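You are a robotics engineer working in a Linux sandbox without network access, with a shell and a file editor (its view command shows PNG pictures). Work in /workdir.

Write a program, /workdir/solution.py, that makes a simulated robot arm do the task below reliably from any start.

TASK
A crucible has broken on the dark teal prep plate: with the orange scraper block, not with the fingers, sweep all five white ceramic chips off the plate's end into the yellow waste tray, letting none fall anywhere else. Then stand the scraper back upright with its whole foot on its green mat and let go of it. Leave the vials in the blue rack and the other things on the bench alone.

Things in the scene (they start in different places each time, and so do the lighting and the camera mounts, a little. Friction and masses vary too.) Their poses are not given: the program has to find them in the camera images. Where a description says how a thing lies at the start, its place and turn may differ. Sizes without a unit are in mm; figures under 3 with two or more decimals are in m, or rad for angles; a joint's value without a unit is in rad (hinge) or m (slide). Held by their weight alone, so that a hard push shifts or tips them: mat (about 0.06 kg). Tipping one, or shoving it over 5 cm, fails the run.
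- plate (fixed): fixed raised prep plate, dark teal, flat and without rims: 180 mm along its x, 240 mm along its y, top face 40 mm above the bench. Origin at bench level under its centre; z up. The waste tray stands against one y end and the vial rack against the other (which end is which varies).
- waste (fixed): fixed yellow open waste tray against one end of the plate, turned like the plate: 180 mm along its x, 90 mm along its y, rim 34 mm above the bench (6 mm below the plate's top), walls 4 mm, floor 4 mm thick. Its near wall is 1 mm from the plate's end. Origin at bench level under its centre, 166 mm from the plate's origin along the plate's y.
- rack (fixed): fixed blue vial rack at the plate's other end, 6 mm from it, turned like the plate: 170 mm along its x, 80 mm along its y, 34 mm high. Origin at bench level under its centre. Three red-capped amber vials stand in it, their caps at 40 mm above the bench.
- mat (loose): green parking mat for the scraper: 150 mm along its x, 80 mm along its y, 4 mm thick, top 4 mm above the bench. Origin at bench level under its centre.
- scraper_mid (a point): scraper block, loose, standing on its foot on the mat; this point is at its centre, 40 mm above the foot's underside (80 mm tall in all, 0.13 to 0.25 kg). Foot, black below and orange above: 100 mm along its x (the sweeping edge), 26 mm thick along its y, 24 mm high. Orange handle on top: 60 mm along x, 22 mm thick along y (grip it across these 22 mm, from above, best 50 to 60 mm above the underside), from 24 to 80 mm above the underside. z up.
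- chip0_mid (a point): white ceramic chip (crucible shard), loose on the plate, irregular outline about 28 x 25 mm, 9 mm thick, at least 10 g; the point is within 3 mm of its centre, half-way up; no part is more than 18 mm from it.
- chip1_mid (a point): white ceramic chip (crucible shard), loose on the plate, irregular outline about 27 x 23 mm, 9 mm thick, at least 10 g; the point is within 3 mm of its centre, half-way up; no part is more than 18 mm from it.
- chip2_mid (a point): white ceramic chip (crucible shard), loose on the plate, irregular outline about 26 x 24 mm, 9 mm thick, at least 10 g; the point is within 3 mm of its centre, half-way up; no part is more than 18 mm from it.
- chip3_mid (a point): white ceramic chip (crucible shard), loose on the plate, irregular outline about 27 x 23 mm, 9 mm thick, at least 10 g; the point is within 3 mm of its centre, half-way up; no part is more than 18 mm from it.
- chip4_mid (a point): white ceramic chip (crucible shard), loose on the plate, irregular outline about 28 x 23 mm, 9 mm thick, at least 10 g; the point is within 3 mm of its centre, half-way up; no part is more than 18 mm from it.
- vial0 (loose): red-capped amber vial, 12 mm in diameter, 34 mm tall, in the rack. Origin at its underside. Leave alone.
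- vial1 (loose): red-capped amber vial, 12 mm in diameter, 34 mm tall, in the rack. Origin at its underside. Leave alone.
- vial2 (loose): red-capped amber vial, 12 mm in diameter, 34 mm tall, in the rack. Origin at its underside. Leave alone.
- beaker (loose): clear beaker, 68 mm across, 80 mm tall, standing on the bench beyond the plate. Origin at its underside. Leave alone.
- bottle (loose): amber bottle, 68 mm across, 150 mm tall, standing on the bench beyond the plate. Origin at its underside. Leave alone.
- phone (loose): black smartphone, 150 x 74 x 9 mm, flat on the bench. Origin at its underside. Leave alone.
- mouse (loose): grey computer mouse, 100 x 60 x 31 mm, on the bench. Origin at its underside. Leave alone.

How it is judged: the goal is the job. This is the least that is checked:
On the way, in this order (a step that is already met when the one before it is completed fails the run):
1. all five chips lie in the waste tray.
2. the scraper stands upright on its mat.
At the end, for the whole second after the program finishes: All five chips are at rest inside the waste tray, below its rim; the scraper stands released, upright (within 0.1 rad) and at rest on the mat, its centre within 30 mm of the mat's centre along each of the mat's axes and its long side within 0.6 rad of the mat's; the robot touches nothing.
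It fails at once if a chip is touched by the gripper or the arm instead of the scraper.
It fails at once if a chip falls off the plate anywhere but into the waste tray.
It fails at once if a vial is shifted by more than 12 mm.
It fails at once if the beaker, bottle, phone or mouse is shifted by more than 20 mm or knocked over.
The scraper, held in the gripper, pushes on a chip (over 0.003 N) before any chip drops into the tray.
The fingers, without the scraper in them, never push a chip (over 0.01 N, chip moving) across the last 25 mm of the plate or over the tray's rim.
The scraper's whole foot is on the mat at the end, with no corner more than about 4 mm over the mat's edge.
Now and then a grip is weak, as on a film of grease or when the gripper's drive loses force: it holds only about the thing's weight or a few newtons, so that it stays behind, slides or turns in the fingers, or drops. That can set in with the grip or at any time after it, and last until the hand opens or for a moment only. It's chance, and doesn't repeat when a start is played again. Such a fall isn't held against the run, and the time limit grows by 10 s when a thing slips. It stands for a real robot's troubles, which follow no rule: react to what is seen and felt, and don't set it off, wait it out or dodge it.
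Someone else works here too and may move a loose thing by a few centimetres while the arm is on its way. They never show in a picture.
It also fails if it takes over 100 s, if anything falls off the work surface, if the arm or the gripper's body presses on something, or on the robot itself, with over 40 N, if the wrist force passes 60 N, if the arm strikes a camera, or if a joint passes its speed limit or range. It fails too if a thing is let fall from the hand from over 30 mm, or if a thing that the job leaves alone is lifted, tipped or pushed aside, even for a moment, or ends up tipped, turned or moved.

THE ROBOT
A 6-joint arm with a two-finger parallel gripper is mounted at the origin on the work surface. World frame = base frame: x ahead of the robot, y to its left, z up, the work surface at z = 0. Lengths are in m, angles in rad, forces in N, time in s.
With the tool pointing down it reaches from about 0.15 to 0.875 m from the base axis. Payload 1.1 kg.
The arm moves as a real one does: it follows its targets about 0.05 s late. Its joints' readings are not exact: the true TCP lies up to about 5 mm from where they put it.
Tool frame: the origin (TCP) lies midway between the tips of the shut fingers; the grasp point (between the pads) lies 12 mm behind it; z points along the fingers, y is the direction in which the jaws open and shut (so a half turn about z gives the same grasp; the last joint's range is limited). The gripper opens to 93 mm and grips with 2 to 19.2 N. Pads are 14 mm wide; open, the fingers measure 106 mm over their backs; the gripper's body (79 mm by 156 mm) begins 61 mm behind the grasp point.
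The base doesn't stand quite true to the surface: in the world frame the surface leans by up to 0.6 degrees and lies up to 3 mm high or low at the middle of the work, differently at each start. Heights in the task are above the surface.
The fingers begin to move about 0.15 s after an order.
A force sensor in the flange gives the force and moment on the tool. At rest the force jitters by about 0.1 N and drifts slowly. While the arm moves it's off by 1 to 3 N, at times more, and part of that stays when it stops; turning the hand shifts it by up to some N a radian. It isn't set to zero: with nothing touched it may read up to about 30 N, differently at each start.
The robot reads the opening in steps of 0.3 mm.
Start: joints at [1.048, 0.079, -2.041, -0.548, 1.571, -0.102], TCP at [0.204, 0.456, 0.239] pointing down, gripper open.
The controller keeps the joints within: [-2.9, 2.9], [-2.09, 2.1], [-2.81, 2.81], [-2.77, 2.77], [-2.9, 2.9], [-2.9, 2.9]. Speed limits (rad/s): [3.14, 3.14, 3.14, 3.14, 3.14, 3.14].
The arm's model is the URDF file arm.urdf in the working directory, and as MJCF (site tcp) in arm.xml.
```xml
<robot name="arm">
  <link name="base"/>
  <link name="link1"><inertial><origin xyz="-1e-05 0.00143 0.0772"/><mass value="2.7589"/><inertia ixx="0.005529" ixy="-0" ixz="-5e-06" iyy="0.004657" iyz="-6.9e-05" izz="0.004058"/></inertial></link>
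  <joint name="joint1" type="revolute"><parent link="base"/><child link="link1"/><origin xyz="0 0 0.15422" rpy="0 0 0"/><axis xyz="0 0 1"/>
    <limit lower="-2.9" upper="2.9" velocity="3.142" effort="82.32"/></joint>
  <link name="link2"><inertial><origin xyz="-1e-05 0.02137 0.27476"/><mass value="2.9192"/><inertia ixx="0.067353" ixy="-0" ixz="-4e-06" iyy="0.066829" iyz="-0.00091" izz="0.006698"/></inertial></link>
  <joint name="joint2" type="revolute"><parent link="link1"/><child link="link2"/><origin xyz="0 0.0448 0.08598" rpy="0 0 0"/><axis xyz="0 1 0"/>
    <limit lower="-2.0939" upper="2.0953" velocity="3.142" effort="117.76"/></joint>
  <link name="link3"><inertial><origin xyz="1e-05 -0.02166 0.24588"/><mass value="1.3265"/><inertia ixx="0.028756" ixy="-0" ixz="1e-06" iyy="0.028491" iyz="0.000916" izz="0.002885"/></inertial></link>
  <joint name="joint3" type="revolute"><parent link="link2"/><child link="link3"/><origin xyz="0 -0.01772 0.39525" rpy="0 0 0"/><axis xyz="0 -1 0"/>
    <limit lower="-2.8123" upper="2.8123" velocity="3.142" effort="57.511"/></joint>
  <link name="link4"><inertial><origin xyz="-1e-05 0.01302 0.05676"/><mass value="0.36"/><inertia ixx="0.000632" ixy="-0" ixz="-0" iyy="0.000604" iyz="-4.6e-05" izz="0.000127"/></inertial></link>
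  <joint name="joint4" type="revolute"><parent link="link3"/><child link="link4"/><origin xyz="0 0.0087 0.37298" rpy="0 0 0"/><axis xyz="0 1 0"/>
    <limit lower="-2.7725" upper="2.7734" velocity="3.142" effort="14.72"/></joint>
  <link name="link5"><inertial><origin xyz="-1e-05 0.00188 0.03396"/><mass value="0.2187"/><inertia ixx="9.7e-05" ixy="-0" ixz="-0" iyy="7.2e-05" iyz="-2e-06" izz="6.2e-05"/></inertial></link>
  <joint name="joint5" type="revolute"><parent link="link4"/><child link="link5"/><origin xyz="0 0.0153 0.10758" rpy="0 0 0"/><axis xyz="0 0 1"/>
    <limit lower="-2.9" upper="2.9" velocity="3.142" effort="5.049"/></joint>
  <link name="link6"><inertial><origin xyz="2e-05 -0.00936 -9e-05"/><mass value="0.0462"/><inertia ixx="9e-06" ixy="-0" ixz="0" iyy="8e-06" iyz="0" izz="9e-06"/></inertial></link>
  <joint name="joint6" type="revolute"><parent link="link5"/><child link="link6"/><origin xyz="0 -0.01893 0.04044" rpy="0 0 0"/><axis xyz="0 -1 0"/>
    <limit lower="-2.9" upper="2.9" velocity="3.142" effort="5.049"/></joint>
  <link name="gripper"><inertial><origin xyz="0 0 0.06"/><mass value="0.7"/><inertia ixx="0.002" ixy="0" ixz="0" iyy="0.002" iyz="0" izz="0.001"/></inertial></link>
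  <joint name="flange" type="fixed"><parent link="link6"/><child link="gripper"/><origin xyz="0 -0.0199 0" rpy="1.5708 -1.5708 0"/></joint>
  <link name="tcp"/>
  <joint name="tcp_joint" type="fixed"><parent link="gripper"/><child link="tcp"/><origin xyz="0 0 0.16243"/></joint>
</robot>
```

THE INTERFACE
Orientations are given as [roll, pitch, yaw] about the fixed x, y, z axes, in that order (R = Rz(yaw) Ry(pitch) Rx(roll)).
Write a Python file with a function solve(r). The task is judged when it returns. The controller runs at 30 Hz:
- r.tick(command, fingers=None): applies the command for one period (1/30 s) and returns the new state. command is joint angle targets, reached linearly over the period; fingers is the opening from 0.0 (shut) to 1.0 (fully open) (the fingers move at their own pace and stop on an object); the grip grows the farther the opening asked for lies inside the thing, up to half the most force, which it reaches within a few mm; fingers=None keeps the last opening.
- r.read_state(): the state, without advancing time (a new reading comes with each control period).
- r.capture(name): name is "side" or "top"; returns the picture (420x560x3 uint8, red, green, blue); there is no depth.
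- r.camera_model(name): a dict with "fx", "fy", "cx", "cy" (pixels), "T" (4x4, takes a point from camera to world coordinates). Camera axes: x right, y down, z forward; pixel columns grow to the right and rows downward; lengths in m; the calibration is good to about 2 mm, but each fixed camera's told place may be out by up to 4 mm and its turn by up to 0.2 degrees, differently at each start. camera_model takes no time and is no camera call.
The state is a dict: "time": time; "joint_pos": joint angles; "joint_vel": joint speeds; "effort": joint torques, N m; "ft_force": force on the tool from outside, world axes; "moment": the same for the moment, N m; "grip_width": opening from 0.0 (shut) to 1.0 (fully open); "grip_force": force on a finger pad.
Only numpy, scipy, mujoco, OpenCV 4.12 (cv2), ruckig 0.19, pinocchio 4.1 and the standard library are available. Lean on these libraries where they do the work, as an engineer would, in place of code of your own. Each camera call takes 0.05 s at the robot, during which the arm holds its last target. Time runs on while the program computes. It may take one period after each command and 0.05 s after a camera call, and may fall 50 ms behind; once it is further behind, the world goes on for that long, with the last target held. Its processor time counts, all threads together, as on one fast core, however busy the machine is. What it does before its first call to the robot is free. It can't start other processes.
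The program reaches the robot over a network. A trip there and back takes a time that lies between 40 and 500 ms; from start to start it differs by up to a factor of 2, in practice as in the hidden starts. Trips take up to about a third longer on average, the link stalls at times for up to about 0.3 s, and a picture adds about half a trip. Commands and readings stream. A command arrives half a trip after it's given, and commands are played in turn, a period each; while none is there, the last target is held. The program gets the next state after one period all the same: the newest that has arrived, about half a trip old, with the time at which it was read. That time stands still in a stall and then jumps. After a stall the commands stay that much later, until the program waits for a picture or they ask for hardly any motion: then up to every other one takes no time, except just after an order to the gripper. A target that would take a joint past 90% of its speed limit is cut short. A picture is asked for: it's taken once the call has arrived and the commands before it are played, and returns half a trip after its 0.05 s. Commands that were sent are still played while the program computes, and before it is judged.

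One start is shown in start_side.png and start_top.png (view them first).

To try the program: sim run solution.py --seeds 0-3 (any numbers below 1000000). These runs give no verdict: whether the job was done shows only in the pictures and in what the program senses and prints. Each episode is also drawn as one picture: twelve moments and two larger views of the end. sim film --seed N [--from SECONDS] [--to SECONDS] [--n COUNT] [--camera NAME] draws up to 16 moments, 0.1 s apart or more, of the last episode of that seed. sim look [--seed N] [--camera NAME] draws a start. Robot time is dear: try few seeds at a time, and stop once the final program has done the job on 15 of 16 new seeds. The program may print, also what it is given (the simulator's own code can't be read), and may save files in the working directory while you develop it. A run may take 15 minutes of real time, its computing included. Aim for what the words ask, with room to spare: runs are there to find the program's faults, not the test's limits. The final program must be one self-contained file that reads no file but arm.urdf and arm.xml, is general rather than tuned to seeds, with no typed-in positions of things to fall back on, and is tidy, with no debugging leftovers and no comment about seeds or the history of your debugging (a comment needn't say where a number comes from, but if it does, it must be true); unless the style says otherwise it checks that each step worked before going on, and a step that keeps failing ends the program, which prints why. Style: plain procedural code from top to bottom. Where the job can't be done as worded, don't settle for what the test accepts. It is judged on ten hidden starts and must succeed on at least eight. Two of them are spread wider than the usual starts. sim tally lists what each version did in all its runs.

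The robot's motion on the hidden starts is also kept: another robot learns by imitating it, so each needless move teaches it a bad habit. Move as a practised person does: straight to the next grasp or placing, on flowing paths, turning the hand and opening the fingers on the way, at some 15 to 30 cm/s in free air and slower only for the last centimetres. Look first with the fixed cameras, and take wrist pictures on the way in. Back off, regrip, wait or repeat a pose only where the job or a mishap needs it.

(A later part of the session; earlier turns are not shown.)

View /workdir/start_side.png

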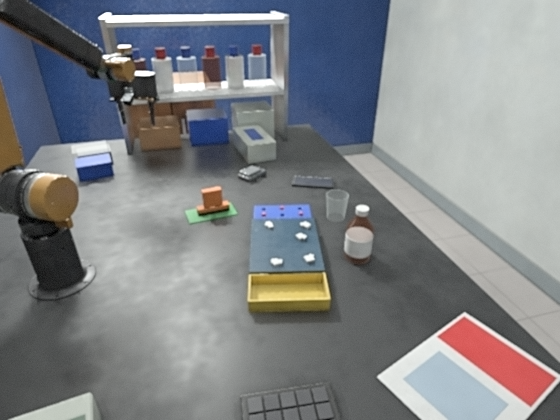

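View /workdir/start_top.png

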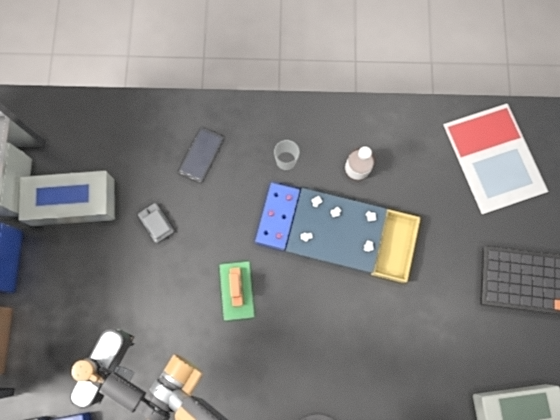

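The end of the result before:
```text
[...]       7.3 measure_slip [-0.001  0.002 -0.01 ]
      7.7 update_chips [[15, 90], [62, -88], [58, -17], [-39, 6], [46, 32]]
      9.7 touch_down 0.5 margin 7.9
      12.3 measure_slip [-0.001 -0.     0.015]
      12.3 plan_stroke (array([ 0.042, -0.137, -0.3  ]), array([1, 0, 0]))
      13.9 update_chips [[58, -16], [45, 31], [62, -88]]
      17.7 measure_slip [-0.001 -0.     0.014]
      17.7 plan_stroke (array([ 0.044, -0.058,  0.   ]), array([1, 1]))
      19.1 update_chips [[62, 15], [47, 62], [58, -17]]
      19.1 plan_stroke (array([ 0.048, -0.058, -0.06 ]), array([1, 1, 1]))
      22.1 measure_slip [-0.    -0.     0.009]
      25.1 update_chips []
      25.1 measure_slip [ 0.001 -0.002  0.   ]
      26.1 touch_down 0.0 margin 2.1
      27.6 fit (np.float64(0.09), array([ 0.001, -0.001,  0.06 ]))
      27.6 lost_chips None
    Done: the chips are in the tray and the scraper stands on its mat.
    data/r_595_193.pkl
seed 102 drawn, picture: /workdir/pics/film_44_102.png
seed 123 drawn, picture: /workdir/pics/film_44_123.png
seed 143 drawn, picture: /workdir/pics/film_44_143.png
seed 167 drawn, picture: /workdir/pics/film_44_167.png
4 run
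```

```bash
cd /workdir; sed -n '1,225p;/^def height_error/,/^def feel_plate/p' solution.py; awk 'length>120' solution.py; grep -in "seed\|debug" solution.py; wc -l solution.py
```

```text
"""Sweep five ceramic chips off the prep plate into the waste tray, then park the scraper.

The top camera locates things. The side camera, which can see under the hand, checks how the
scraper stands or is held. Heights come from touch. Lengths are in m and angles in rad.

Plate frame: origin on the bench under the plate's centre, +y towards the tray.
Hand frame: origin at the grasp point, z from the fingertips to the wrist, y along the jaws' travel.
A pose is (x, y, z, yaw, pitch, roll).
"""
import itertools
from types import SimpleNamespace

import cv2
import mujoco
import numpy as np
from scipy.cluster.vq import kmeans2
from scipy.ndimage import uniform_filter1d
from scipy.optimize import least_squares
from scipy.spatial.distance import directed_hausdorff
from scipy.spatial.transform import Rotation

cv2.setNumThreads(1)


def box(x, y, z):
    """The eight corners of a box, from its extent along each axis."""
    return np.array(list(itertools.product(x, y, z)), float)


# Things, each in its own frame; the tray and the rack are in the plate's.
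PLATE_END, PLATE_SIDE, PLATE_TOP, RIM_TOP, MAT_TOP = 0.120, 0.090, 0.040, 0.034, 0.004
PLATE = box((-PLATE_SIDE, PLATE_SIDE), (-PLATE_END, PLATE_END), (0, PLATE_TOP))
TRAY = box((-0.090, 0.090), (0.121, 0.211), (0, RIM_TOP))
RACK = box((-0.085, 0.085), (-0.206, -0.126), (0, RIM_TOP))
MAT = box((-0.075, 0.075), (-0.040, 0.040), (0, MAT_TOP))
VIALS_BEGIN = -0.134     # plate y beyond which the foot could come down on a vial's cap
FOOT_END, FOOT_FACE = 0.050, 0.013
FOOT = box((-FOOT_END, FOOT_END), (-FOOT_FACE, FOOT_FACE), (0, 0.024))
HANDLE = box((-0.030, 0.030), (-0.011, 0.011), (0.024, 0.080))
SOLE = box((-FOOT_END, FOOT_END), (-FOOT_FACE, FOOT_FACE), (0, 0.011))
ORANGE_PARTS = [HANDLE, box((-FOOT_END, FOOT_END), (-FOOT_FACE, FOOT_FACE), (0.011, 0.024))]
CHIP_COUNT, CHIP_RADIUS, CHIP_AREA, CHIP_TOP = 5, 0.016, 5.4e-4, 0.009

# What the robot can hide from a camera: boxes in the frames of its links and of the hand.
LINK_BOXES = {
    "link2": box((-0.06, 0.06), (-0.06, 0.11), (-0.06, 0.46)),
    "link3": box((-0.045, 0.045), (-0.065, 0.03), (0, 0.41)),
    "link4": box((-0.04, 0.04), (-0.085, 0.06), (-0.04, 0.04)),
    "link5": box((-0.033, 0.033), (-0.035, 0.04), (-0.11, 0.07)),
}
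HAND_BOXES = [box((-0.042, 0.042), (-0.083, 0.083), (0.059, 0.16)),
              box((-0.09, -0.04), (-0.035, 0.035), (0.06, 0.13))]
FINGER = box((-0.011, 0.011), (-0.008, 0.008), (-0.013, 0.06))

# Robot and motion.
RATE, JAW_SPAN, TIP, JOINT_SPEED = 30, 0.093, 0.012, 1.8
FAST, NEAR, SWEEP, CREEP, TURN = 0.26, 0.11, 0.13, 0.008, 1.2
BUMP_FORCE, TOUCH_FORCE, FIRM_GRIP = 8.0, 2.2, 5.0
RELIEF_TIME = 1.1        # seconds for which an intended contact may still show in the force readings
GRIP_HEIGHT = 0.055      # grasp point above the scraper's underside
APPROACH = 0.060         # hand's distance above the grasp when it last looks at the scraper
CARRY_GAP = 0.024        # foot above the plate, clear of the chips
SWEEP_GAP = 0.004        # foot above the plate in a stroke, clear of the vials' caps
RUN_UP = 0.028           # from the foot's face to the first chip's centre
RUN_OUT = 0.012          # how far the foot's face passes the plate's end
CELL = 0.002             # pitch of the grid on which chips are looked for
MAX_TRIES, MAX_STROKES = 6, 8


class Mishap(Exception):
    """A step went wrong in a way that taking hold of the scraper afresh may put right."""


class GiveUp(Exception):
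    """The job cannot go on."""


# ---------------------------------------------------------------- geometry

def frame(x=0.0, y=0.0, z=0.0, yaw=0.0, pitch=0.0, roll=0.0):
    T = np.eye(4)
    T[:3, :3] = Rotation.from_euler("ZYX", (yaw, pitch, roll)).as_matrix()
    T[:3, 3] = x, y, z
    return T


def pose_of(T):
    return np.r_[T[:3, 3], Rotation.from_matrix(T[:3, :3]).as_euler("ZYX")]


def apply(T, points):
    return np.asarray(points) @ T[:3, :3].T + T[:3, 3]


def raised(T, height):
    return frame(z=height) @ T


def heading(T):
    return np.arctan2(T[1, 0], T[0, 0])


def bearing(T):
    """The direction of a frame's origin from the robot's base."""
    return np.arctan2(T[1, 3], T[0, 3])


def facing(T, yaw):
    """The frame, or its half turn about its own z, whichever heads nearer to yaw."""
    return T if np.cos(heading(T) - yaw) >= 0 else T @ frame(yaw=np.pi)


def distance(A, B):
    return np.linalg.norm(A[:3, 3] - B[:3, 3])


def support_height(job, x, y):
    """The height of what lies under a point of the bench."""
    for T, shape in ((job.plate, PLATE), (job.plate, RACK), (job.mat, MAT)):
        p = apply(np.linalg.inv(T), (x, y, 0))[:2]
        if np.all(p >= shape[0, :2]) and np.all(p <= shape[-1, :2]):
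            return shape[-1, 2]
    return 0.0


# ---------------------------------------------------------------- motion

def hand_frame(job, joints):
    job.data.qpos[:] = joints
    mujoco.mj_kinematics(job.model, job.data)
    T = np.eye(4)
    T[:3, :3] = job.data.site_xmat[0].reshape(3, 3) * (1, -1, -1)
    T[:3, 3] = job.data.site_xpos[0] + TIP * T[:3, 2]
    return T


def felt_hand(job):
    """Where the hand was at the newest reading."""
    return hand_frame(job, job.state["joint_pos"])


def opening(job):
    return job.state["grip_width"] * JAW_SPAN


def step(job, pose, fingers=None):
    """Send the hand to a nearby pose, in one control period unless a joint needs longer."""
    goal, joints, jacobian = frame(*pose), job.joints.copy(), np.zeros((6, 6))
    for _ in range(3):
        T = hand_frame(job, joints)
        mujoco.mj_comPos(job.model, job.data)
        mujoco.mj_jac(job.model, job.data, jacobian[:3], jacobian[3:], T[:3, 3].copy(),
                      job.model.site_bodyid[0])
        error = np.r_[goal[:3, 3] - T[:3, 3],
                      Rotation.from_matrix(goal[:3, :3] @ T[:3, :3].T).as_rotvec()]
        joints += np.linalg.solve(jacobian.T @ jacobian + 1e-6 * np.eye(6), jacobian.T @ error)
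    periods = 1 + int(np.abs(joints - job.joints).max() * RATE / JOINT_SPEED)
    if periods > 6 or np.any(np.abs(joints) > job.model.jnt_range[:, 1] - 0.02):
        raise GiveUp("the way leads out of the arm's reach")
    for target in np.linspace(job.joints, joints, periods + 1)[1:]:
        job.state = job.robot.tick(target, fingers)
    job.pose, job.joints = np.array(pose), joints


def hold_still(job, seconds, fingers=None):
    for _ in range(round(seconds * RATE)):
        step(job, job.pose, fingers)


def path(job, legs):
    """One pose per period through the (frame, speed) legs, with corners and ends smoothed."""
    poses = np.array([job.pose] + [pose_of(T) for T, _ in legs])
    poses[:, 3] = np.unwrap(poses[:, 3])
    change = np.diff(poses, axis=0)
    durations = np.maximum(np.linalg.norm(change[:, :3], axis=1) / [speed for _, speed in legs],
                           np.linalg.norm(change[:, 3:], axis=1) / TURN)
    knots = np.r_[0, np.cumsum(durations + 1e-6)]
    times = np.arange(-5, knots[-1] * RATE + 6) / RATE
    samples = np.column_stack([np.interp(times, knots, column) for column in poses.T])
    for width in (7, 5):
        samples = uniform_filter1d(samples, width, axis=0, mode="nearest")
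    return samples[1:]


def grip_fault(job):
    """What the fingers feel to be wrong with the grip, if anything."""
    if job.grip is None:
        return None
    if opening(job) < 0.015:
        return "the scraper left the fingers"
    job.weak_readings = job.weak_readings + 1 if job.state["grip_force"] < FIRM_GRIP else 0
    return "the grip went weak" if job.weak_readings > 3 else None


def move(job, legs, fingers=None, guarded=True):
    """Follow the legs; a guarded move breaks off if it bumps into something or the grip fails."""
    start = job.pose.copy()
    if job.state["time"] >= job.pressing_until:
        job.free_force = np.array(job.state["ft_force"])
    for pose in path(job, legs):
        stride = pose - job.pose
        step(job, pose, fingers)
        if not guarded:
            continue
        job.got_to = pose
        allowed = BUMP_FORCE + 4.0 * np.linalg.norm(pose[3:] - start[3:])
        if job.state["time"] < job.pressing_until:
            allowed += 25.0
        if np.linalg.norm(job.state["ft_force"] - job.free_force) > allowed:
            job.pressing_until = job.state["time"] + RELIEF_TIME
            move(job, [(felt_hand(job), FAST)], guarded=False)
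            raise Mishap("bumped into something")
        fault = grip_fault(job)
        if fault:
            for share in (0.75, 0.5, 0.25):
                step(job, job.pose + share * stride)
            raise Mishap(fault)


def touch_down(job, hand, margin, rebound=0.0):
    """Lower the hand until something bears on it, expected within margin of the given frame.

    The hand then goes to rebound above the contact. Returns the height of the contact relative
    to the frame, or None if nothing was felt.
    """
def height_error(job, T):
    """How much higher than its nominal height the surface lies at a frame, going by what was touched."""
    if job.plate_touch is None:
        return 0.0
    place, error = job.plate_touch
    span = place - job.scraper[:2, 3]
    slope = np.clip(error * span / (span @ span + 0.1 ** 2), -0.01, 0.01)
    return error + slope @ (T[:2, 3] - place)


def height_doubt(job, T):
    """How far off a surface's height may be at a frame: more with distance from where the scraper stood."""
    return 0.002 + 0.011 * distance(T, job.scraper)


def over_plate(job, x, y, direction, gap):
    """The hand's frame that holds the foot a gap above a place on the plate, square to a direction."""
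    foot = facing(job.plate @ frame(x, y, PLATE_TOP + gap, -direction), job.work_yaw)
    return raised(foot, height_error(job, foot)) @ job.grip


def carry(job, hand):
    """Take the held scraper to a frame of the hand, high enough to clear the plate and the chips."""
    here = frame(*job.pose)
    lowest = min(apply(held_scraper(job), part)[:, 2].min() for part in (FOOT, HANDLE))
    lift = max(PLATE_TOP + CARRY_GAP + height_error(job, here) - lowest, 0)
    legs = [(raised(here, lift), 0.18)] if lift > 0.008 else []
    drop = PLATE_TOP + CARRY_GAP - (hand @ np.linalg.inv(job.grip))[2, 3]
    legs += [(raised(hand, drop), FAST), (hand, 0.18)] if drop > 0.012 else [(hand, FAST)]
    move(job, legs)


def close_on_scraper(job, grip):
    """Shut the fingers, looking at the chips meanwhile, and feel that the handle is between them."""
    hold_still(job, 0.2, fingers=0.0)
    update_chips(job, look(job, "top"))
    for _ in range(RATE):
        if job.state["grip_force"] > FIRM_GRIP or opening(job) < 0.015:
            break
        step(job, job.pose)
    job.grip, job.first_look, job.plate_touch, job.weak_readings = grip, None, None, 0
    job.pressing_until = job.state["time"] + RELIEF_TIME
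    if opening(job) < 0.015:
        raise Mishap("the fingers missed the scraper")
    if job.state["grip_force"] < FIRM_GRIP:
        raise Mishap("the grip is weak")


def let_go(job):
    """Open the fingers where they are."""
    job.scraper, job.grip = held_scraper(job), None
    job.scraper[2, 3] = support_height(job, *job.scraper[:2, 3])
    hold_still(job, 0.3, fingers=1.0)


def set_down(job, foot, margin):
    """Lower the held scraper on to a frame; tells whether it was felt to land."""
    return touch_down(job, foot @ job.grip, margin) is not None


def stand_up(job):
    """Take the fallen scraper with the hand aslant, turn it upright and stand it on the mat."""
    T, slant = job.scraper, np.pi / 3
    if T[2, 2] < -0.6:
        raise GiveUp("the scraper has landed upside down")
    if abs(T[2, 1]) > abs(T[2, 0]):
        up = np.sign(T[2, 1])
        grip = frame(0, up * 0.006, 0.047, up * np.pi / 2, slant)
    else:
        grip = frame(0, 0, GRIP_HEIGHT, 0, np.sign(T[2, 0]) * min(np.arccos(T[2, 2]), slant))
    hand = facing(T @ grip, bearing(T))
    grip = np.linalg.inv(T) @ hand
    above = hand @ frame(z=APPROACH)
    move(job, [(raised(above, 0.04), FAST), (above, FAST), (hand @ frame(z=0.015), NEAR), (hand, 0.03)], fingers=1.0)
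    close_on_scraper(job, grip)

    # The hand is to lean across the arm, where the wrist stays clear of the bench.
    lean = np.arctan2(grip[1, 2], grip[0, 2])
    options = [frame(*job.mat[:2, 3], MAT_TOP, bearing(job.mat) + side * np.pi / 2 - lean) for side in (-1, 1)]
    foot = min(options, key=lambda option: abs(heading(option @ grip) - heading(hand)))
    move(job, [(raised(hand, 0.16 - hand[2, 3]), 0.18), (raised(foot, 0.1) @ grip, FAST),
               (raised(foot, 0.03) @ grip, 0.18)])
    hold_still(job, 0.4)
    set_down(job, foot, 0.012)
    let_go(job)
    hold_still(job, 0.2)
    back = frame(*job.pose) @ frame(z=APPROACH)
    move(job, [(back, NEAR), (raised(back, 0.07), FAST)])


def pick_up(job):
    """Grip the scraper by its handle, checking on the way that it stands where it is believed to."""
    grip = frame(z=GRIP_HEIGHT)
    for _ in range(MAX_TRIES):
        if job.scraper[2, 2] < np.cos(0.5):
            stand_up(job)
        believed = facing(job.scraper, job.work_yaw)
        hand, above = frame(*job.pose), believed @ grip @ frame(z=APPROACH)
        if distance(hand, believed @ grip) > 0.04:
            legs = [(raised(hand, above[2, 3] - hand[2, 3]), FAST)] if hand[2, 3] < above[2, 3] - 0.01 else []
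            move(job, legs + [(above, FAST)], fingers=1.0)
        seen, mismatch = fit([look(job, "side")], "orange", ORANGE_PARTS, believed, border=16)
        if mismatch < 0.4 and distance(seen, believed) < 0.06:
            break
        search_scraper(job)
    else:
        raise GiveUp("the scraper is never where the cameras put it")

    legs = []
    turned = abs(np.sin(heading(seen) - heading(believed)))
    if distance(seen, believed) > 0.006 or turned > 0.2:
        believed = seen
        legs.append((raised(seen @ grip, job.pose[2] - (seen @ grip)[2, 3]), NEAR))
    job.scraper = believed
    move(job, legs + [(believed @ grip @ frame(z=0.012), 0.15), (believed @ grip, 0.07)])
    close_on_scraper(job, grip)


def free_places(job, yaw):
    """Places on the plate where the foot, turned by yaw in the plate's frame, is clear of the chips."""
    chips = np.column_stack([job.chips, np.zeros(len(job.chips))])
    turn, reach = frame(yaw=-yaw), np.array([FOOT_END, FOOT_FACE]) + RUN_UP
    return [(x, y) for x in np.linspace(-0.05, 0.05, 11) for y in np.linspace(-0.105, 0.105, 43)
            if not np.any(np.all(np.abs(apply(turn, chips - (x, y, 0))[:, :2]) < reach, axis=1))]


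def landing_place(job, foot):
    """The nearest frame, on the plate or the mat, where the held scraper can be stood."""
    local = pose_of(np.linalg.inv(job.plate) @ foot)
    inner = np.array([PLATE_SIDE, PLATE_END]) - 0.025
    places = [np.clip(local[:2], -inner, inner)]
    if local[2] > PLATE_TOP + CHIP_TOP or np.linalg.norm(places[0] - local[:2]) > 0.05:
        places = [place for place in free_places(job, local[3]) if abs(place[1]) <= inner[1]]
    options = [job.plate @ frame(*place, PLATE_TOP, local[3]) for place in places]
    on_mat = apply(np.linalg.inv(job.mat), foot[:3, 3])
    if np.all(np.abs(on_mat[:2]) < (0.045, 0.03)):
        options.append(frame(*foot[:2, 3], MAT_TOP, heading(foot)))
    options.append(facing(raised(job.mat, MAT_TOP), heading(foot)))
    return min(options, key=lambda option: distance(option, foot))


def free_hand(job):
    """After a mishap: if the scraper is still between the fingers, stand it somewhere safe and let go."""
    if job.grip is None:
        move(job, [(frame(*job.pose) @ frame(z=0.03), NEAR)], fingers=1.0, guarded=False)
        return
    where = felt_hand(job) @ np.linalg.inv(job.grip)
    side = look(job, "side")
    if opening(job) < 0.015:
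        job.scraper = frame(*where[:2, 3], support_height(job, *where[:2, 3]), heading(where))
        job.grip = None
        return
    slip = measure_slip(job, side)
    if slip is not None:
        along, rise, turn = slip
        job.grip = np.linalg.inv(frame(along, 0, rise, 0, turn)) @ job.grip
    error = height_error(job, where)
    foot = raised(held_scraper(job), -error)
    place = landing_place(job, foot)
    if np.linalg.norm(place[:2, 3] - foot[:2, 3]) > 0.05:
        height = max(foot[2, 3], PLATE_TOP + CARRY_GAP)
        legs = [(raised(frame(*job.pose), height - foot[2, 3]), NEAR)]
    else:
        height, legs = max(foot[2, 3], place[2, 3]), []
    move(job, legs + [(raised(place, height - place[2, 3] + error) @ job.grip, 0.18)], guarded=False)
    set_down(job, raised(place, error), min(height - place[2, 3], 0.010))
    let_go(job)
    job.scraper = place


# ---------------------------------------------------------------- the job

def feel_plate(job, x, y, direction, rebound):
960 solution.py
```

```bash
cd /workdir; grep "^def " solution.py | cut -d'(' -f1 | sort | uniq -d; grep -c "^def " solution.py; sim run solution.py --seeds 2000-2007 | grep -v "printed:"
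```

```text
64
seed 2000: ran (24.16 s, 0.07 s of it while the program computed)
  peaks (forces smoothed over 0.04 s; joint_speed as a share of its limit): {'wrist_N': 17.11, 'joint_speed': 0.24}
    Done: the chips are in the tray and the scraper stands on its mat.
seed 2001: ran (24.18 s, 0.07 s of it while the program computed)
  peaks (forces smoothed over 0.04 s; joint_speed as a share of its limit): {'wrist_N': 13.11, 'joint_speed': 0.27}
    Done: the chips are in the tray and the scraper stands on its mat.
seed 2002: ran (32.1 s, 0.05 s of it while the program computed)
  peaks (forces smoothed over 0.04 s; joint_speed as a share of its limit): {'wrist_N': 2.96, 'joint_speed': 0.2}
    5.9 s: the scraper left the fingers
    Done: the chips are in the tray and the scraper stands on its mat.
seed 2003: ran (29.7 s, 0.08 s of it while the program computed)
  peaks (forces smoothed over 0.04 s; joint_speed as a share of its limit): {'wrist_N': 20.58, 'joint_speed': 0.3}
    Done: the chips are in the tray and the scraper stands on its mat.
seed 2004: ran (28.34 s, 0.05 s of it while the program computed)
  peaks (forces smoothed over 0.04 s; joint_speed as a share of its limit): {'wrist_N': 15.2, 'joint_speed': 0.19}
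    Done: the chips are in the tray and the scraper stands on its mat.
seed 2005: ran (29.55 s)
  peaks (forces smoothed over 0.04 s; joint_speed as a share of its limit): {'wrist_N': 20.17, 'joint_speed': 0.29}
    Done: the chips are in the tray and the scraper stands on its mat.
seed 2006: ran (24.6 s, 0.07 s of it while the program computed)
  peaks (forces smoothed over 0.04 s; joint_speed as a share of its limit): {'wrist_N': 20.84, 'joint_speed': 0.23}
    Done: the chips are in the tray and the scraper stands on its mat.
seed 2007: ran (27.82 s, 0.07 s of it while the program computed)
  peaks (forces smoothed over 0.04 s; joint_speed as a share of its limit): {'wrist_N': 17.9, 'joint_speed': 0.2}
    Done: the chips are in the tray and the scraper stands on its mat.
seed 2000 drawn, picture: /workdir/pics/film_52_2000.png
seed 2001 drawn, picture: /workdir/pics/film_52_2001.png
seed 2002 drawn, picture: /workdir/pics/film_52_2002.png
seed 2003 drawn, picture: /workdir/pics/film_52_2003.png
seed 2004 drawn, picture: /workdir/pics/film_52_2004.png
seed 2005 drawn, picture: /workdir/pics/film_52_2005.png
seed 2006 drawn, picture: /workdir/pics/film_52_2006.png
seed 2007 drawn, picture: /workdir/pics/film_52_2007.png
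8 run
```

```bash
cd /workdir; cat > ends.py <<'E'
import cv2,sys,numpy as np,glob
o=[]
for s in sys.argv[1:]:
    f=sorted(glob.glob(f'pics/film_*_{s}.png'))[-1];im=cv2.imread(f)[675:]
    a=cv2.resize(np.hstack([im[130:360,140:520],im[160:390,740:1020]]),None,fx=1.5,fy=1.5,interpolation=cv2.INTER_CUBIC);cv2.putText(a,s,(5,25),0,.8,(0,255,255),2);o.append(a)
cv2.imwrite('m1.png',np.vstack([np.hstack(o[i:i+2]) for i in range(0,len(o),2)]))
E
python ends.py $(seq 2000 2007)
```

View /workdir/m1.png

View /workdir/pics/film_52_2002.png

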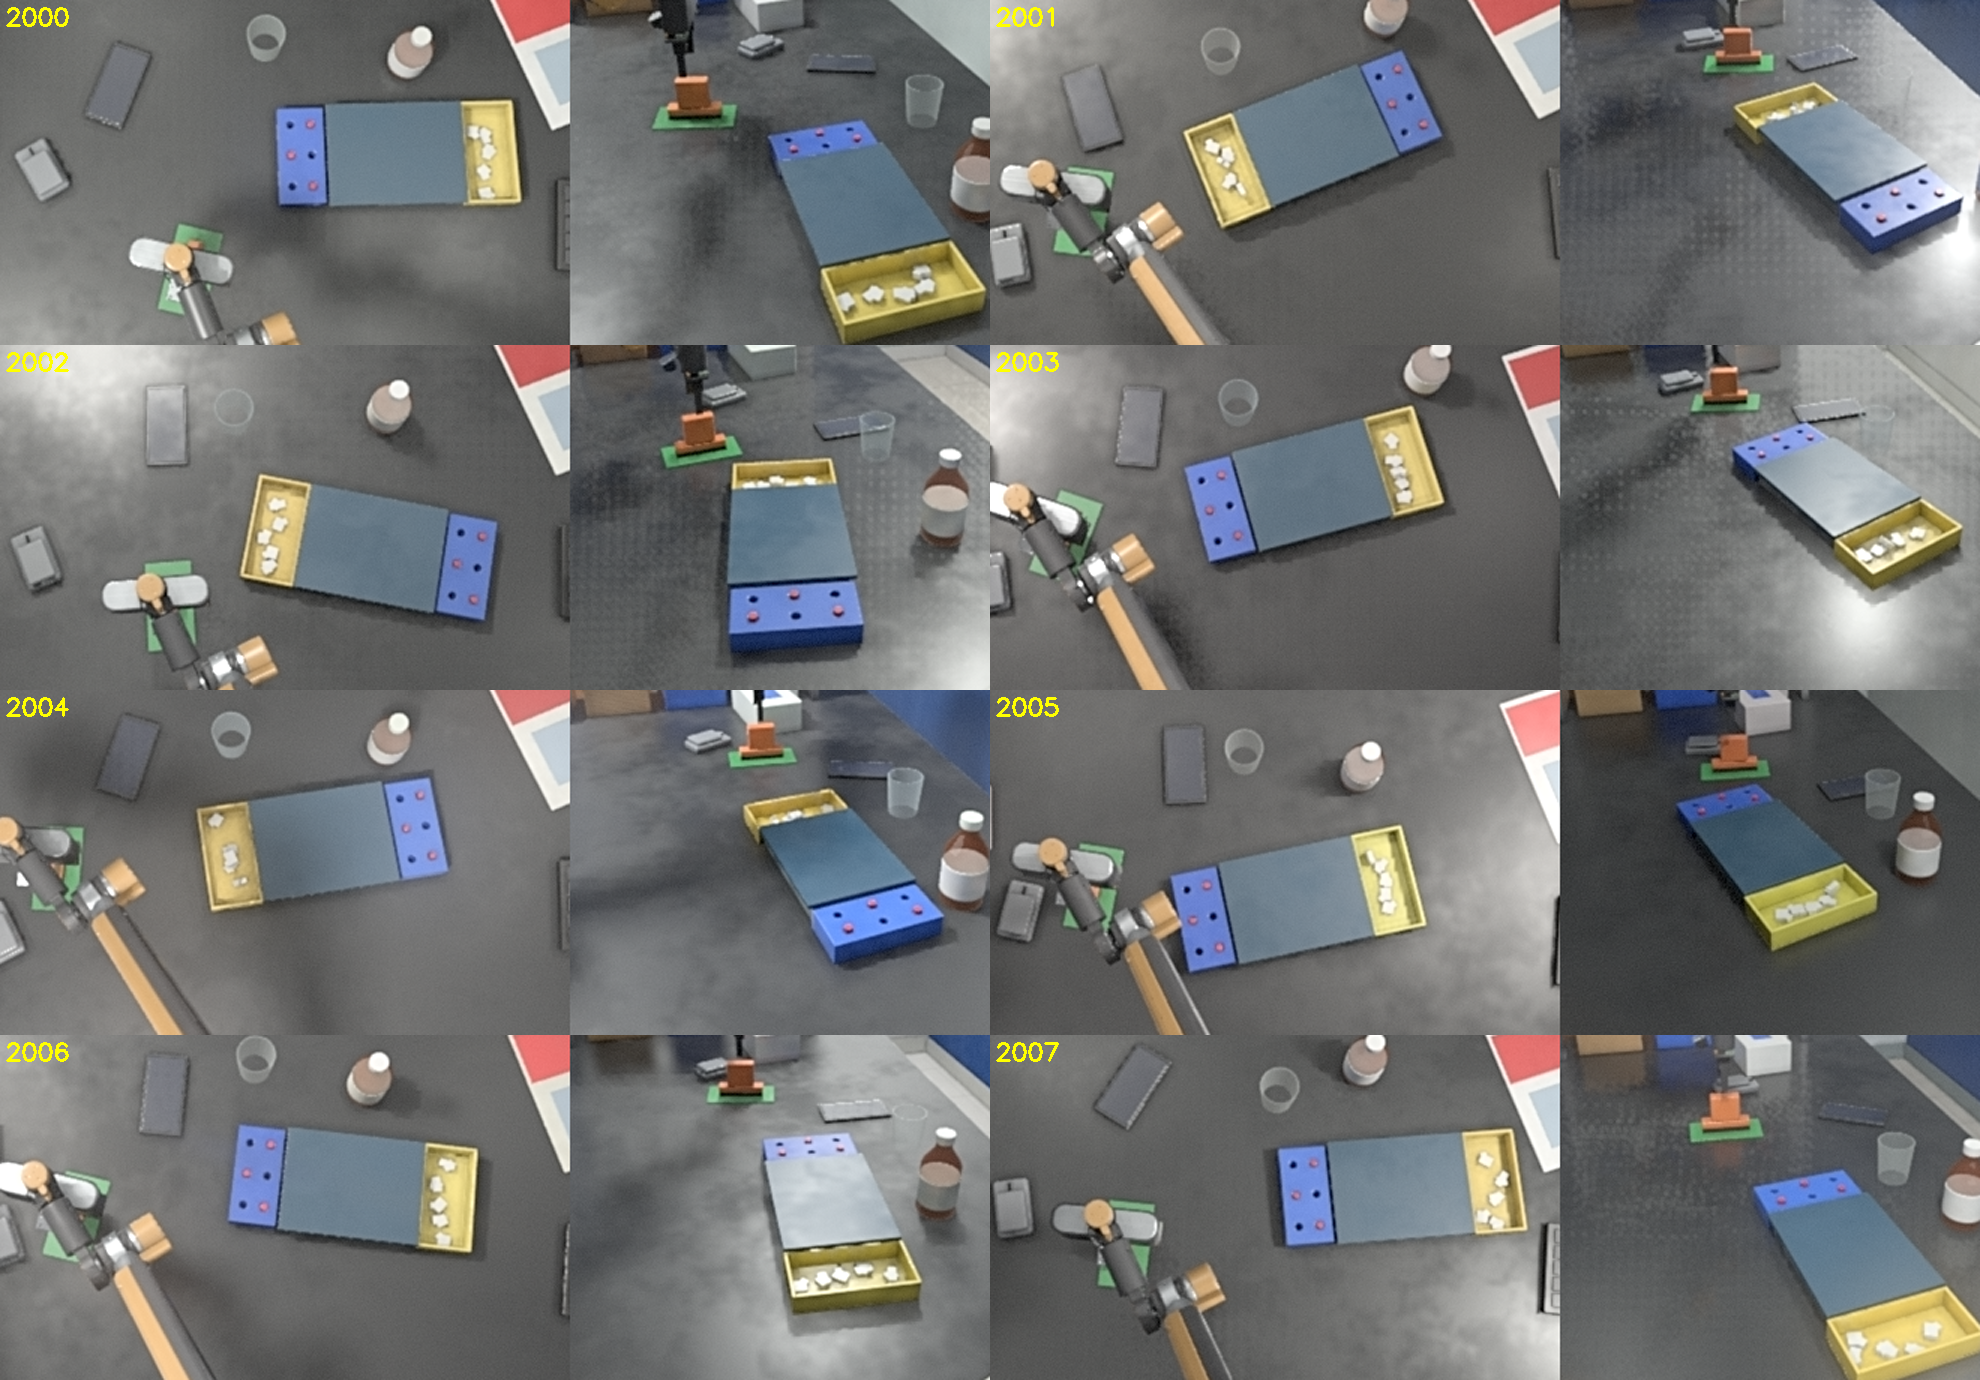

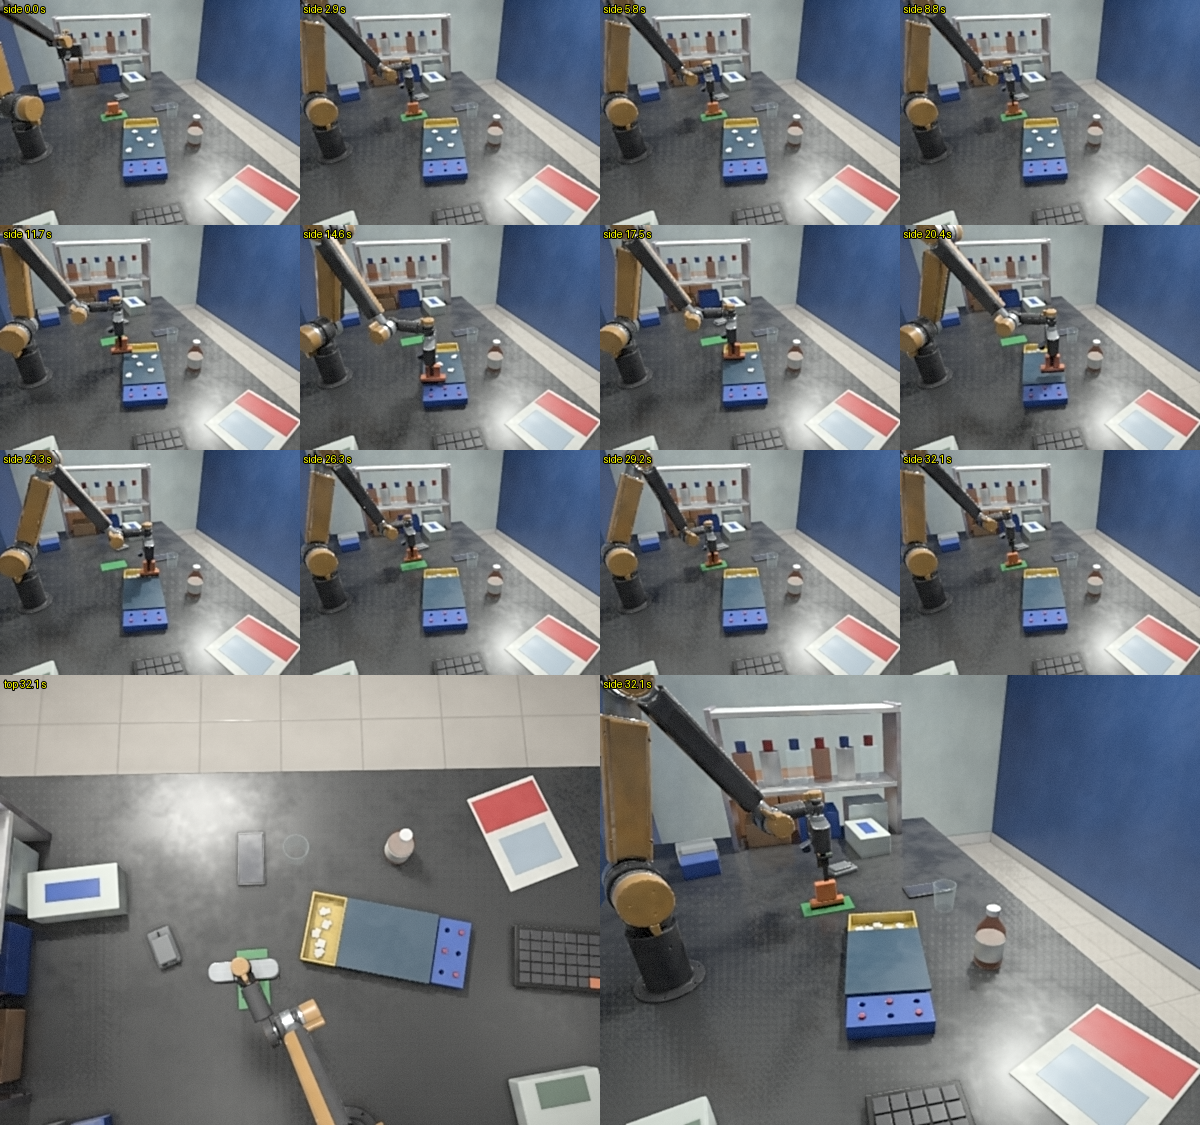

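```bash
cd /workdir; sim run solution.py --seeds 2008-2015 | grep -v "printed:\|drawn"; python ends.py $(seq 2008 2015); sim tally
```

View /workdir/m1.png

```text
seed 2008: ran (24.58 s, 0.07 s of it while the program computed)
  peaks (forces smoothed over 0.04 s; joint_speed as a share of its limit): {'wrist_N': 16.08, 'joint_speed': 0.35}
    Done: the chips are in the tray and the scraper stands on its mat.
seed 2009: ran (25.93 s, 0.07 s of it while the program computed)
  peaks (forces smoothed over 0.04 s; joint_speed as a share of its limit): {'wrist_N': 13.12, 'joint_speed': 0.2}
    Done: the chips are in the tray and the scraper stands on its mat.
seed 2010: ran (29.77 s, 0.07 s of it while the program computed)
  peaks (forces smoothed over 0.04 s; joint_speed as a share of its limit): {'wrist_N': 19.38, 'joint_speed': 0.2}
    Done: the chips are in the tray and the scraper stands on its mat.
seed 2011: ran (24.38 s, 0.07 s of it while the program computed)
  peaks (forces smoothed over 0.04 s; joint_speed as a share of its limit): {'wrist_N': 16.79, 'joint_speed': 0.19}
    Done: the chips are in the tray and the scraper stands on its mat.
seed 2012: ran (26.73 s, 0.07 s of it while the program computed)
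  peaks (forces smoothed over 0.04 s; joint_speed as a share of its limit): {'wrist_N': 17.23, 'joint_speed': 0.15}
    Done: the chips are in the tray and the scraper stands on its mat.
seed 2013: ran (30.28 s, 0.06 s of it while the program computed)
  peaks (forces smoothed over 0.04 s; joint_speed as a share of its limit): {'wrist_N': 17.02, 'joint_speed': 0.24}
    Done: the chips are in the tray and the scraper stands on its mat.
seed 2014: ran (25.5 s, 0.06 s of it while the program computed)
  peaks (forces smoothed over 0.04 s; joint_speed as a share of its limit): {'wrist_N': 18.11, 'joint_speed': 0.18}
    Done: the chips are in the tray and the scraper stands on its mat.
seed 2015: ran (24.34 s)
  peaks (forces smoothed over 0.04 s; joint_speed as a share of its limit): {'wrist_N': 15.64, 'joint_speed': 0.19}
    Done: the chips are in the tray and the scraper stands on its mat.
8 run
versions 1-1: 12 runs
version 2, exp.py: 2 runs, on seeds 0,5; peak wrist force 60 N, highest fall 10 mm, largest shift of a thing to be left alone 0 mm
version 3, dev.py: 4 runs, on seeds 0-3; peak wrist force 0 N, highest fall 0 mm, largest shift of a thing to be left alone 0 mm
version 4, dev.py: 4 runs, on seeds 0-3; peak wrist force 20 N, highest fall 13 mm, largest shift of a thing to be left alone 0 mm
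version 5, dev.py: 4 runs, on seeds 1-4; peak wrist force 19 N, highest fall 12 mm, largest shift of a thing to be left alone 0 mm
version 6, dev.py: 8 runs, on seeds 5-12; peak wrist force 19 N, highest fall 14 mm, largest shift of a thing to be left alone 0 mm
version 7, iA.py: 1 runs, on seeds 1; peak wrist force 20 N, highest fall 9 mm, largest shift of a thing to be left alone 0 mm
version 8, iB.py: 1 runs, on seeds 6; peak wrist force 19 N, highest fall 12 mm, largest shift of a thing to be left alone 0 mm
version 9, iC.py: 1 runs, on seeds 9; peak wrist force 19 N, highest fall 10 mm, largest shift of a thing to be left alone 0 mm
version 10, iD.py: 2 runs, on seeds 9,11; peak wrist force 19 N, highest fall 14 mm, largest shift of a thing to be left alone 9 mm
version 11, iE.py: 1 runs, on seeds 12; peak wrist force 16 N, highest fall 32 mm, largest shift of a thing to be left alone 0 mm
version 12, dev.py: 4 runs, on seeds 102,123,143,167; peak wrist force 20 N, highest fall 13 mm, largest shift of a thing to be left alone 0 mm
version 13, solution.py as it stands: 16 runs, on seeds 2000-2015; peak wrist force 21 N, highest fall 12 mm, largest shift of a thing to be left alone 0 mm
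```

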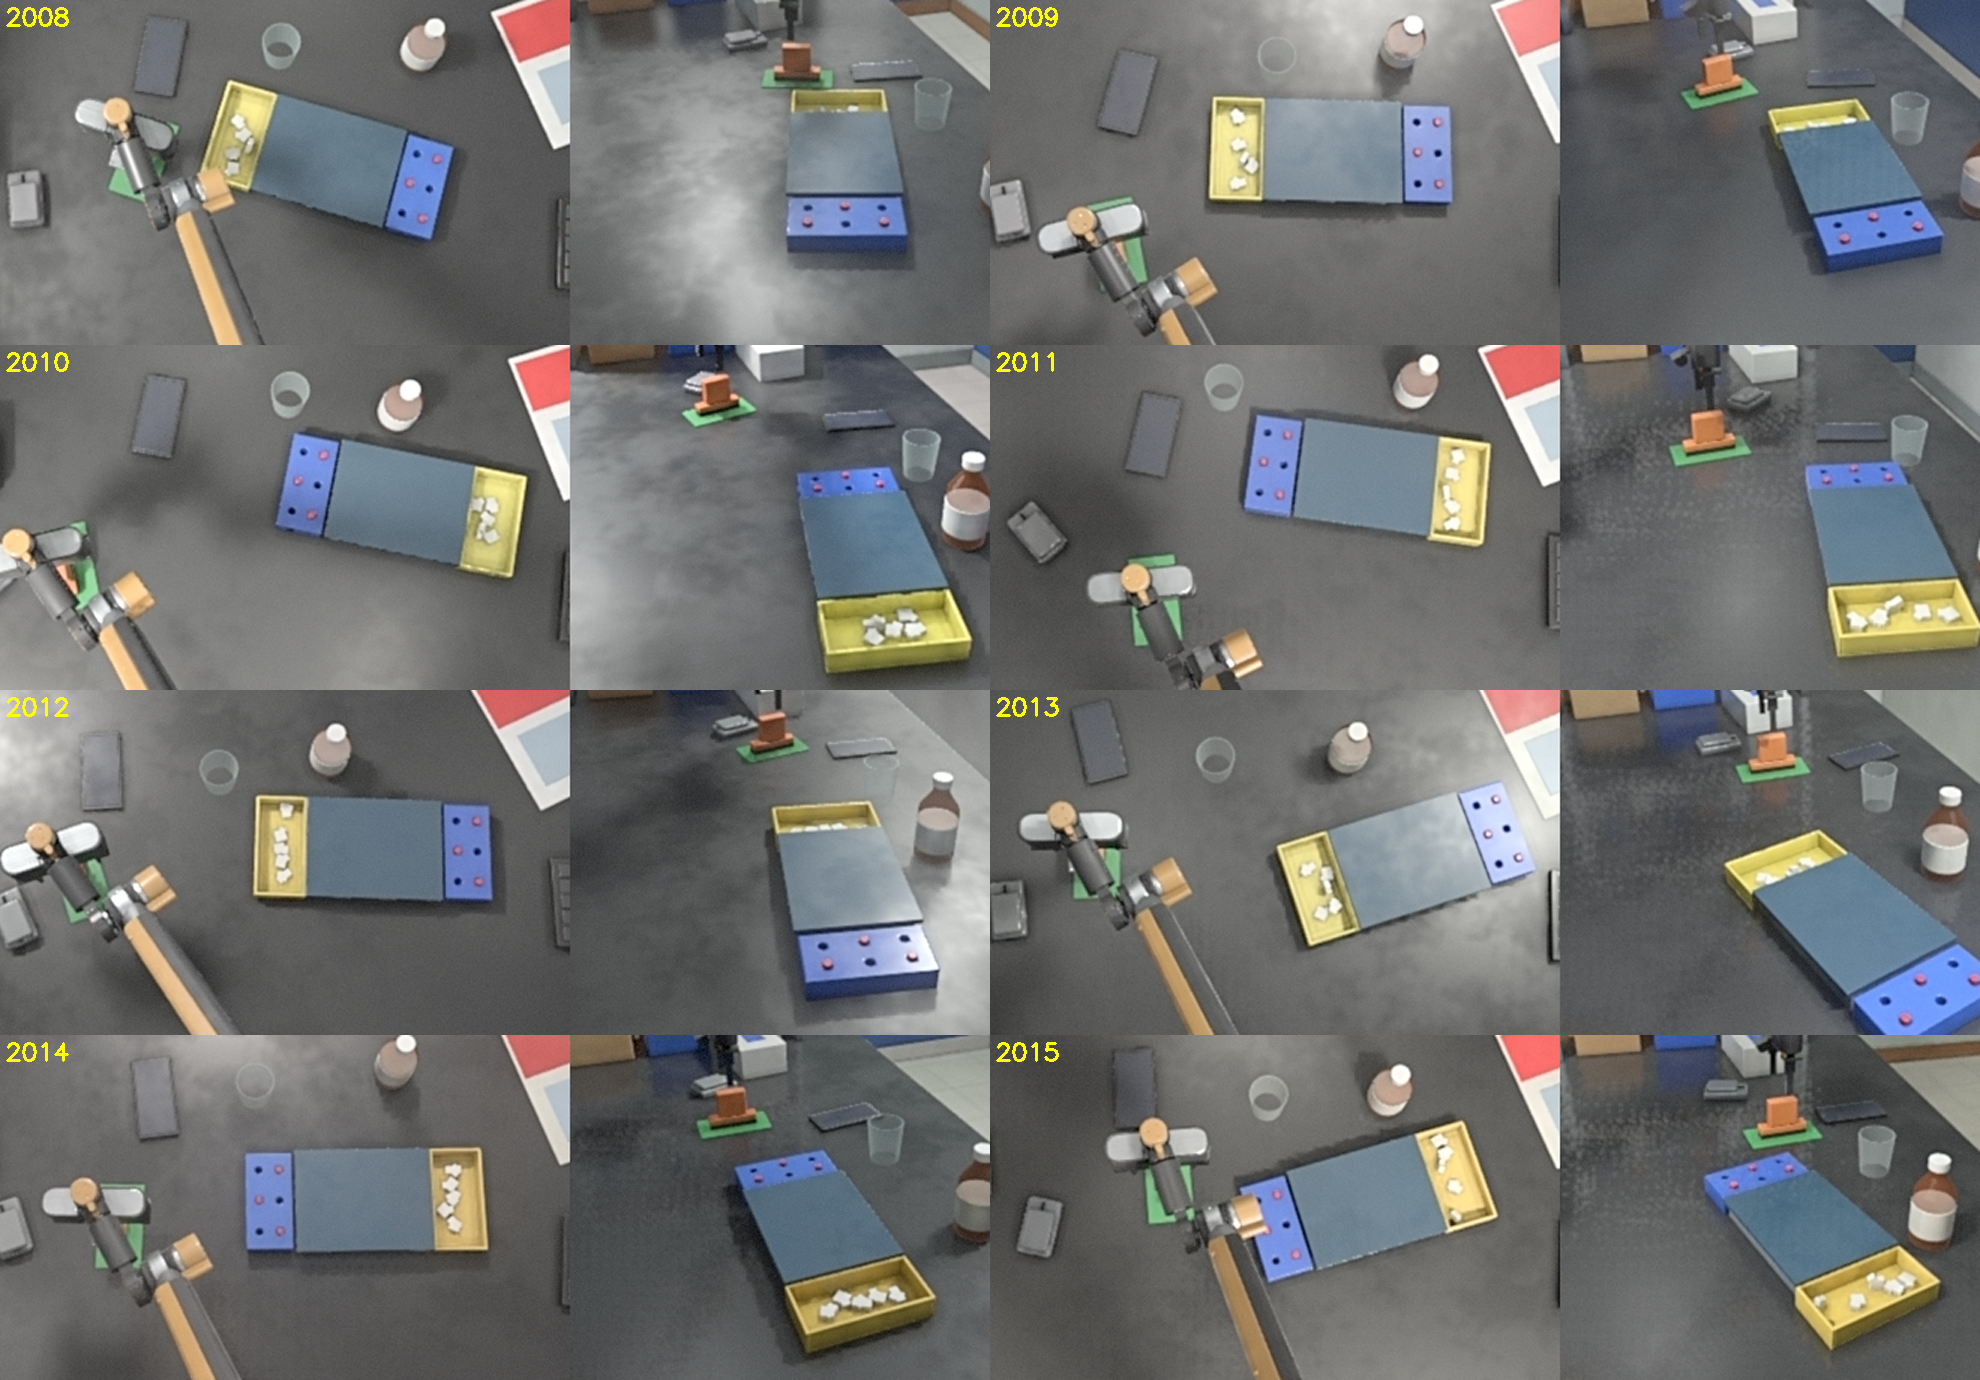

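```bash
cd /workdir; python -c "
import cv2,glob,numpy as np
im=cv2.imread(sorted(glob.glob('pics/film_*_2015.png'))[-1])[675:]
cv2.imwrite('m1.png',cv2.resize(np.hstack([im[180:290,410:500],im[280:390,885:1005]]),None,fx=7,fy=7,interpolation=cv2.INTER_CUBIC))"
mkdir -p dev; mv i[A-E].py inj.py wrap.py dev.py ed.py exp.py lib.py probe.py t*.py vl.py ends.py looks data m2.png dev/; ls
```

View /workdir/m1.png

```text
arm.urdf
arm.xml
dev
m1.png
pics
solution.py
start_side.png
start_top.png
```

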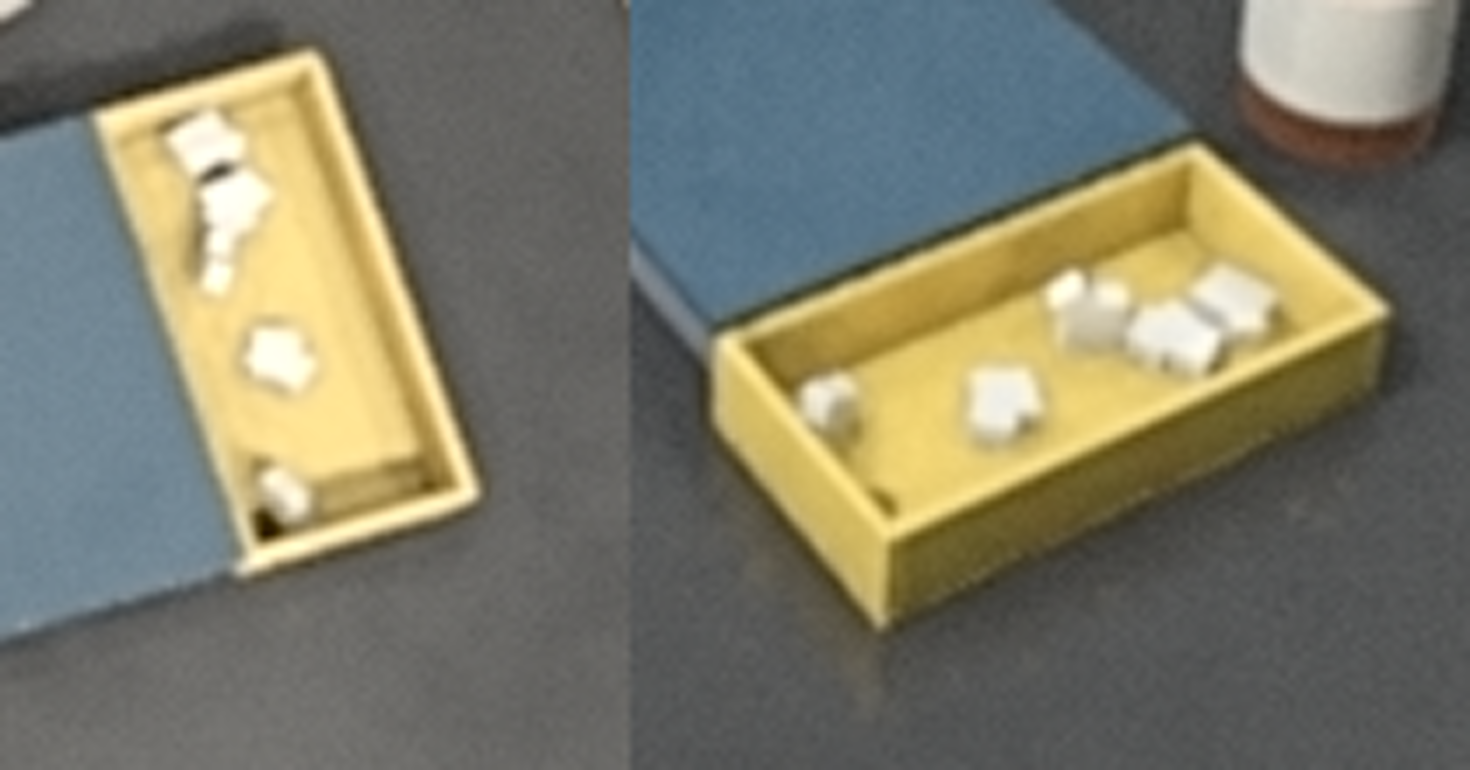

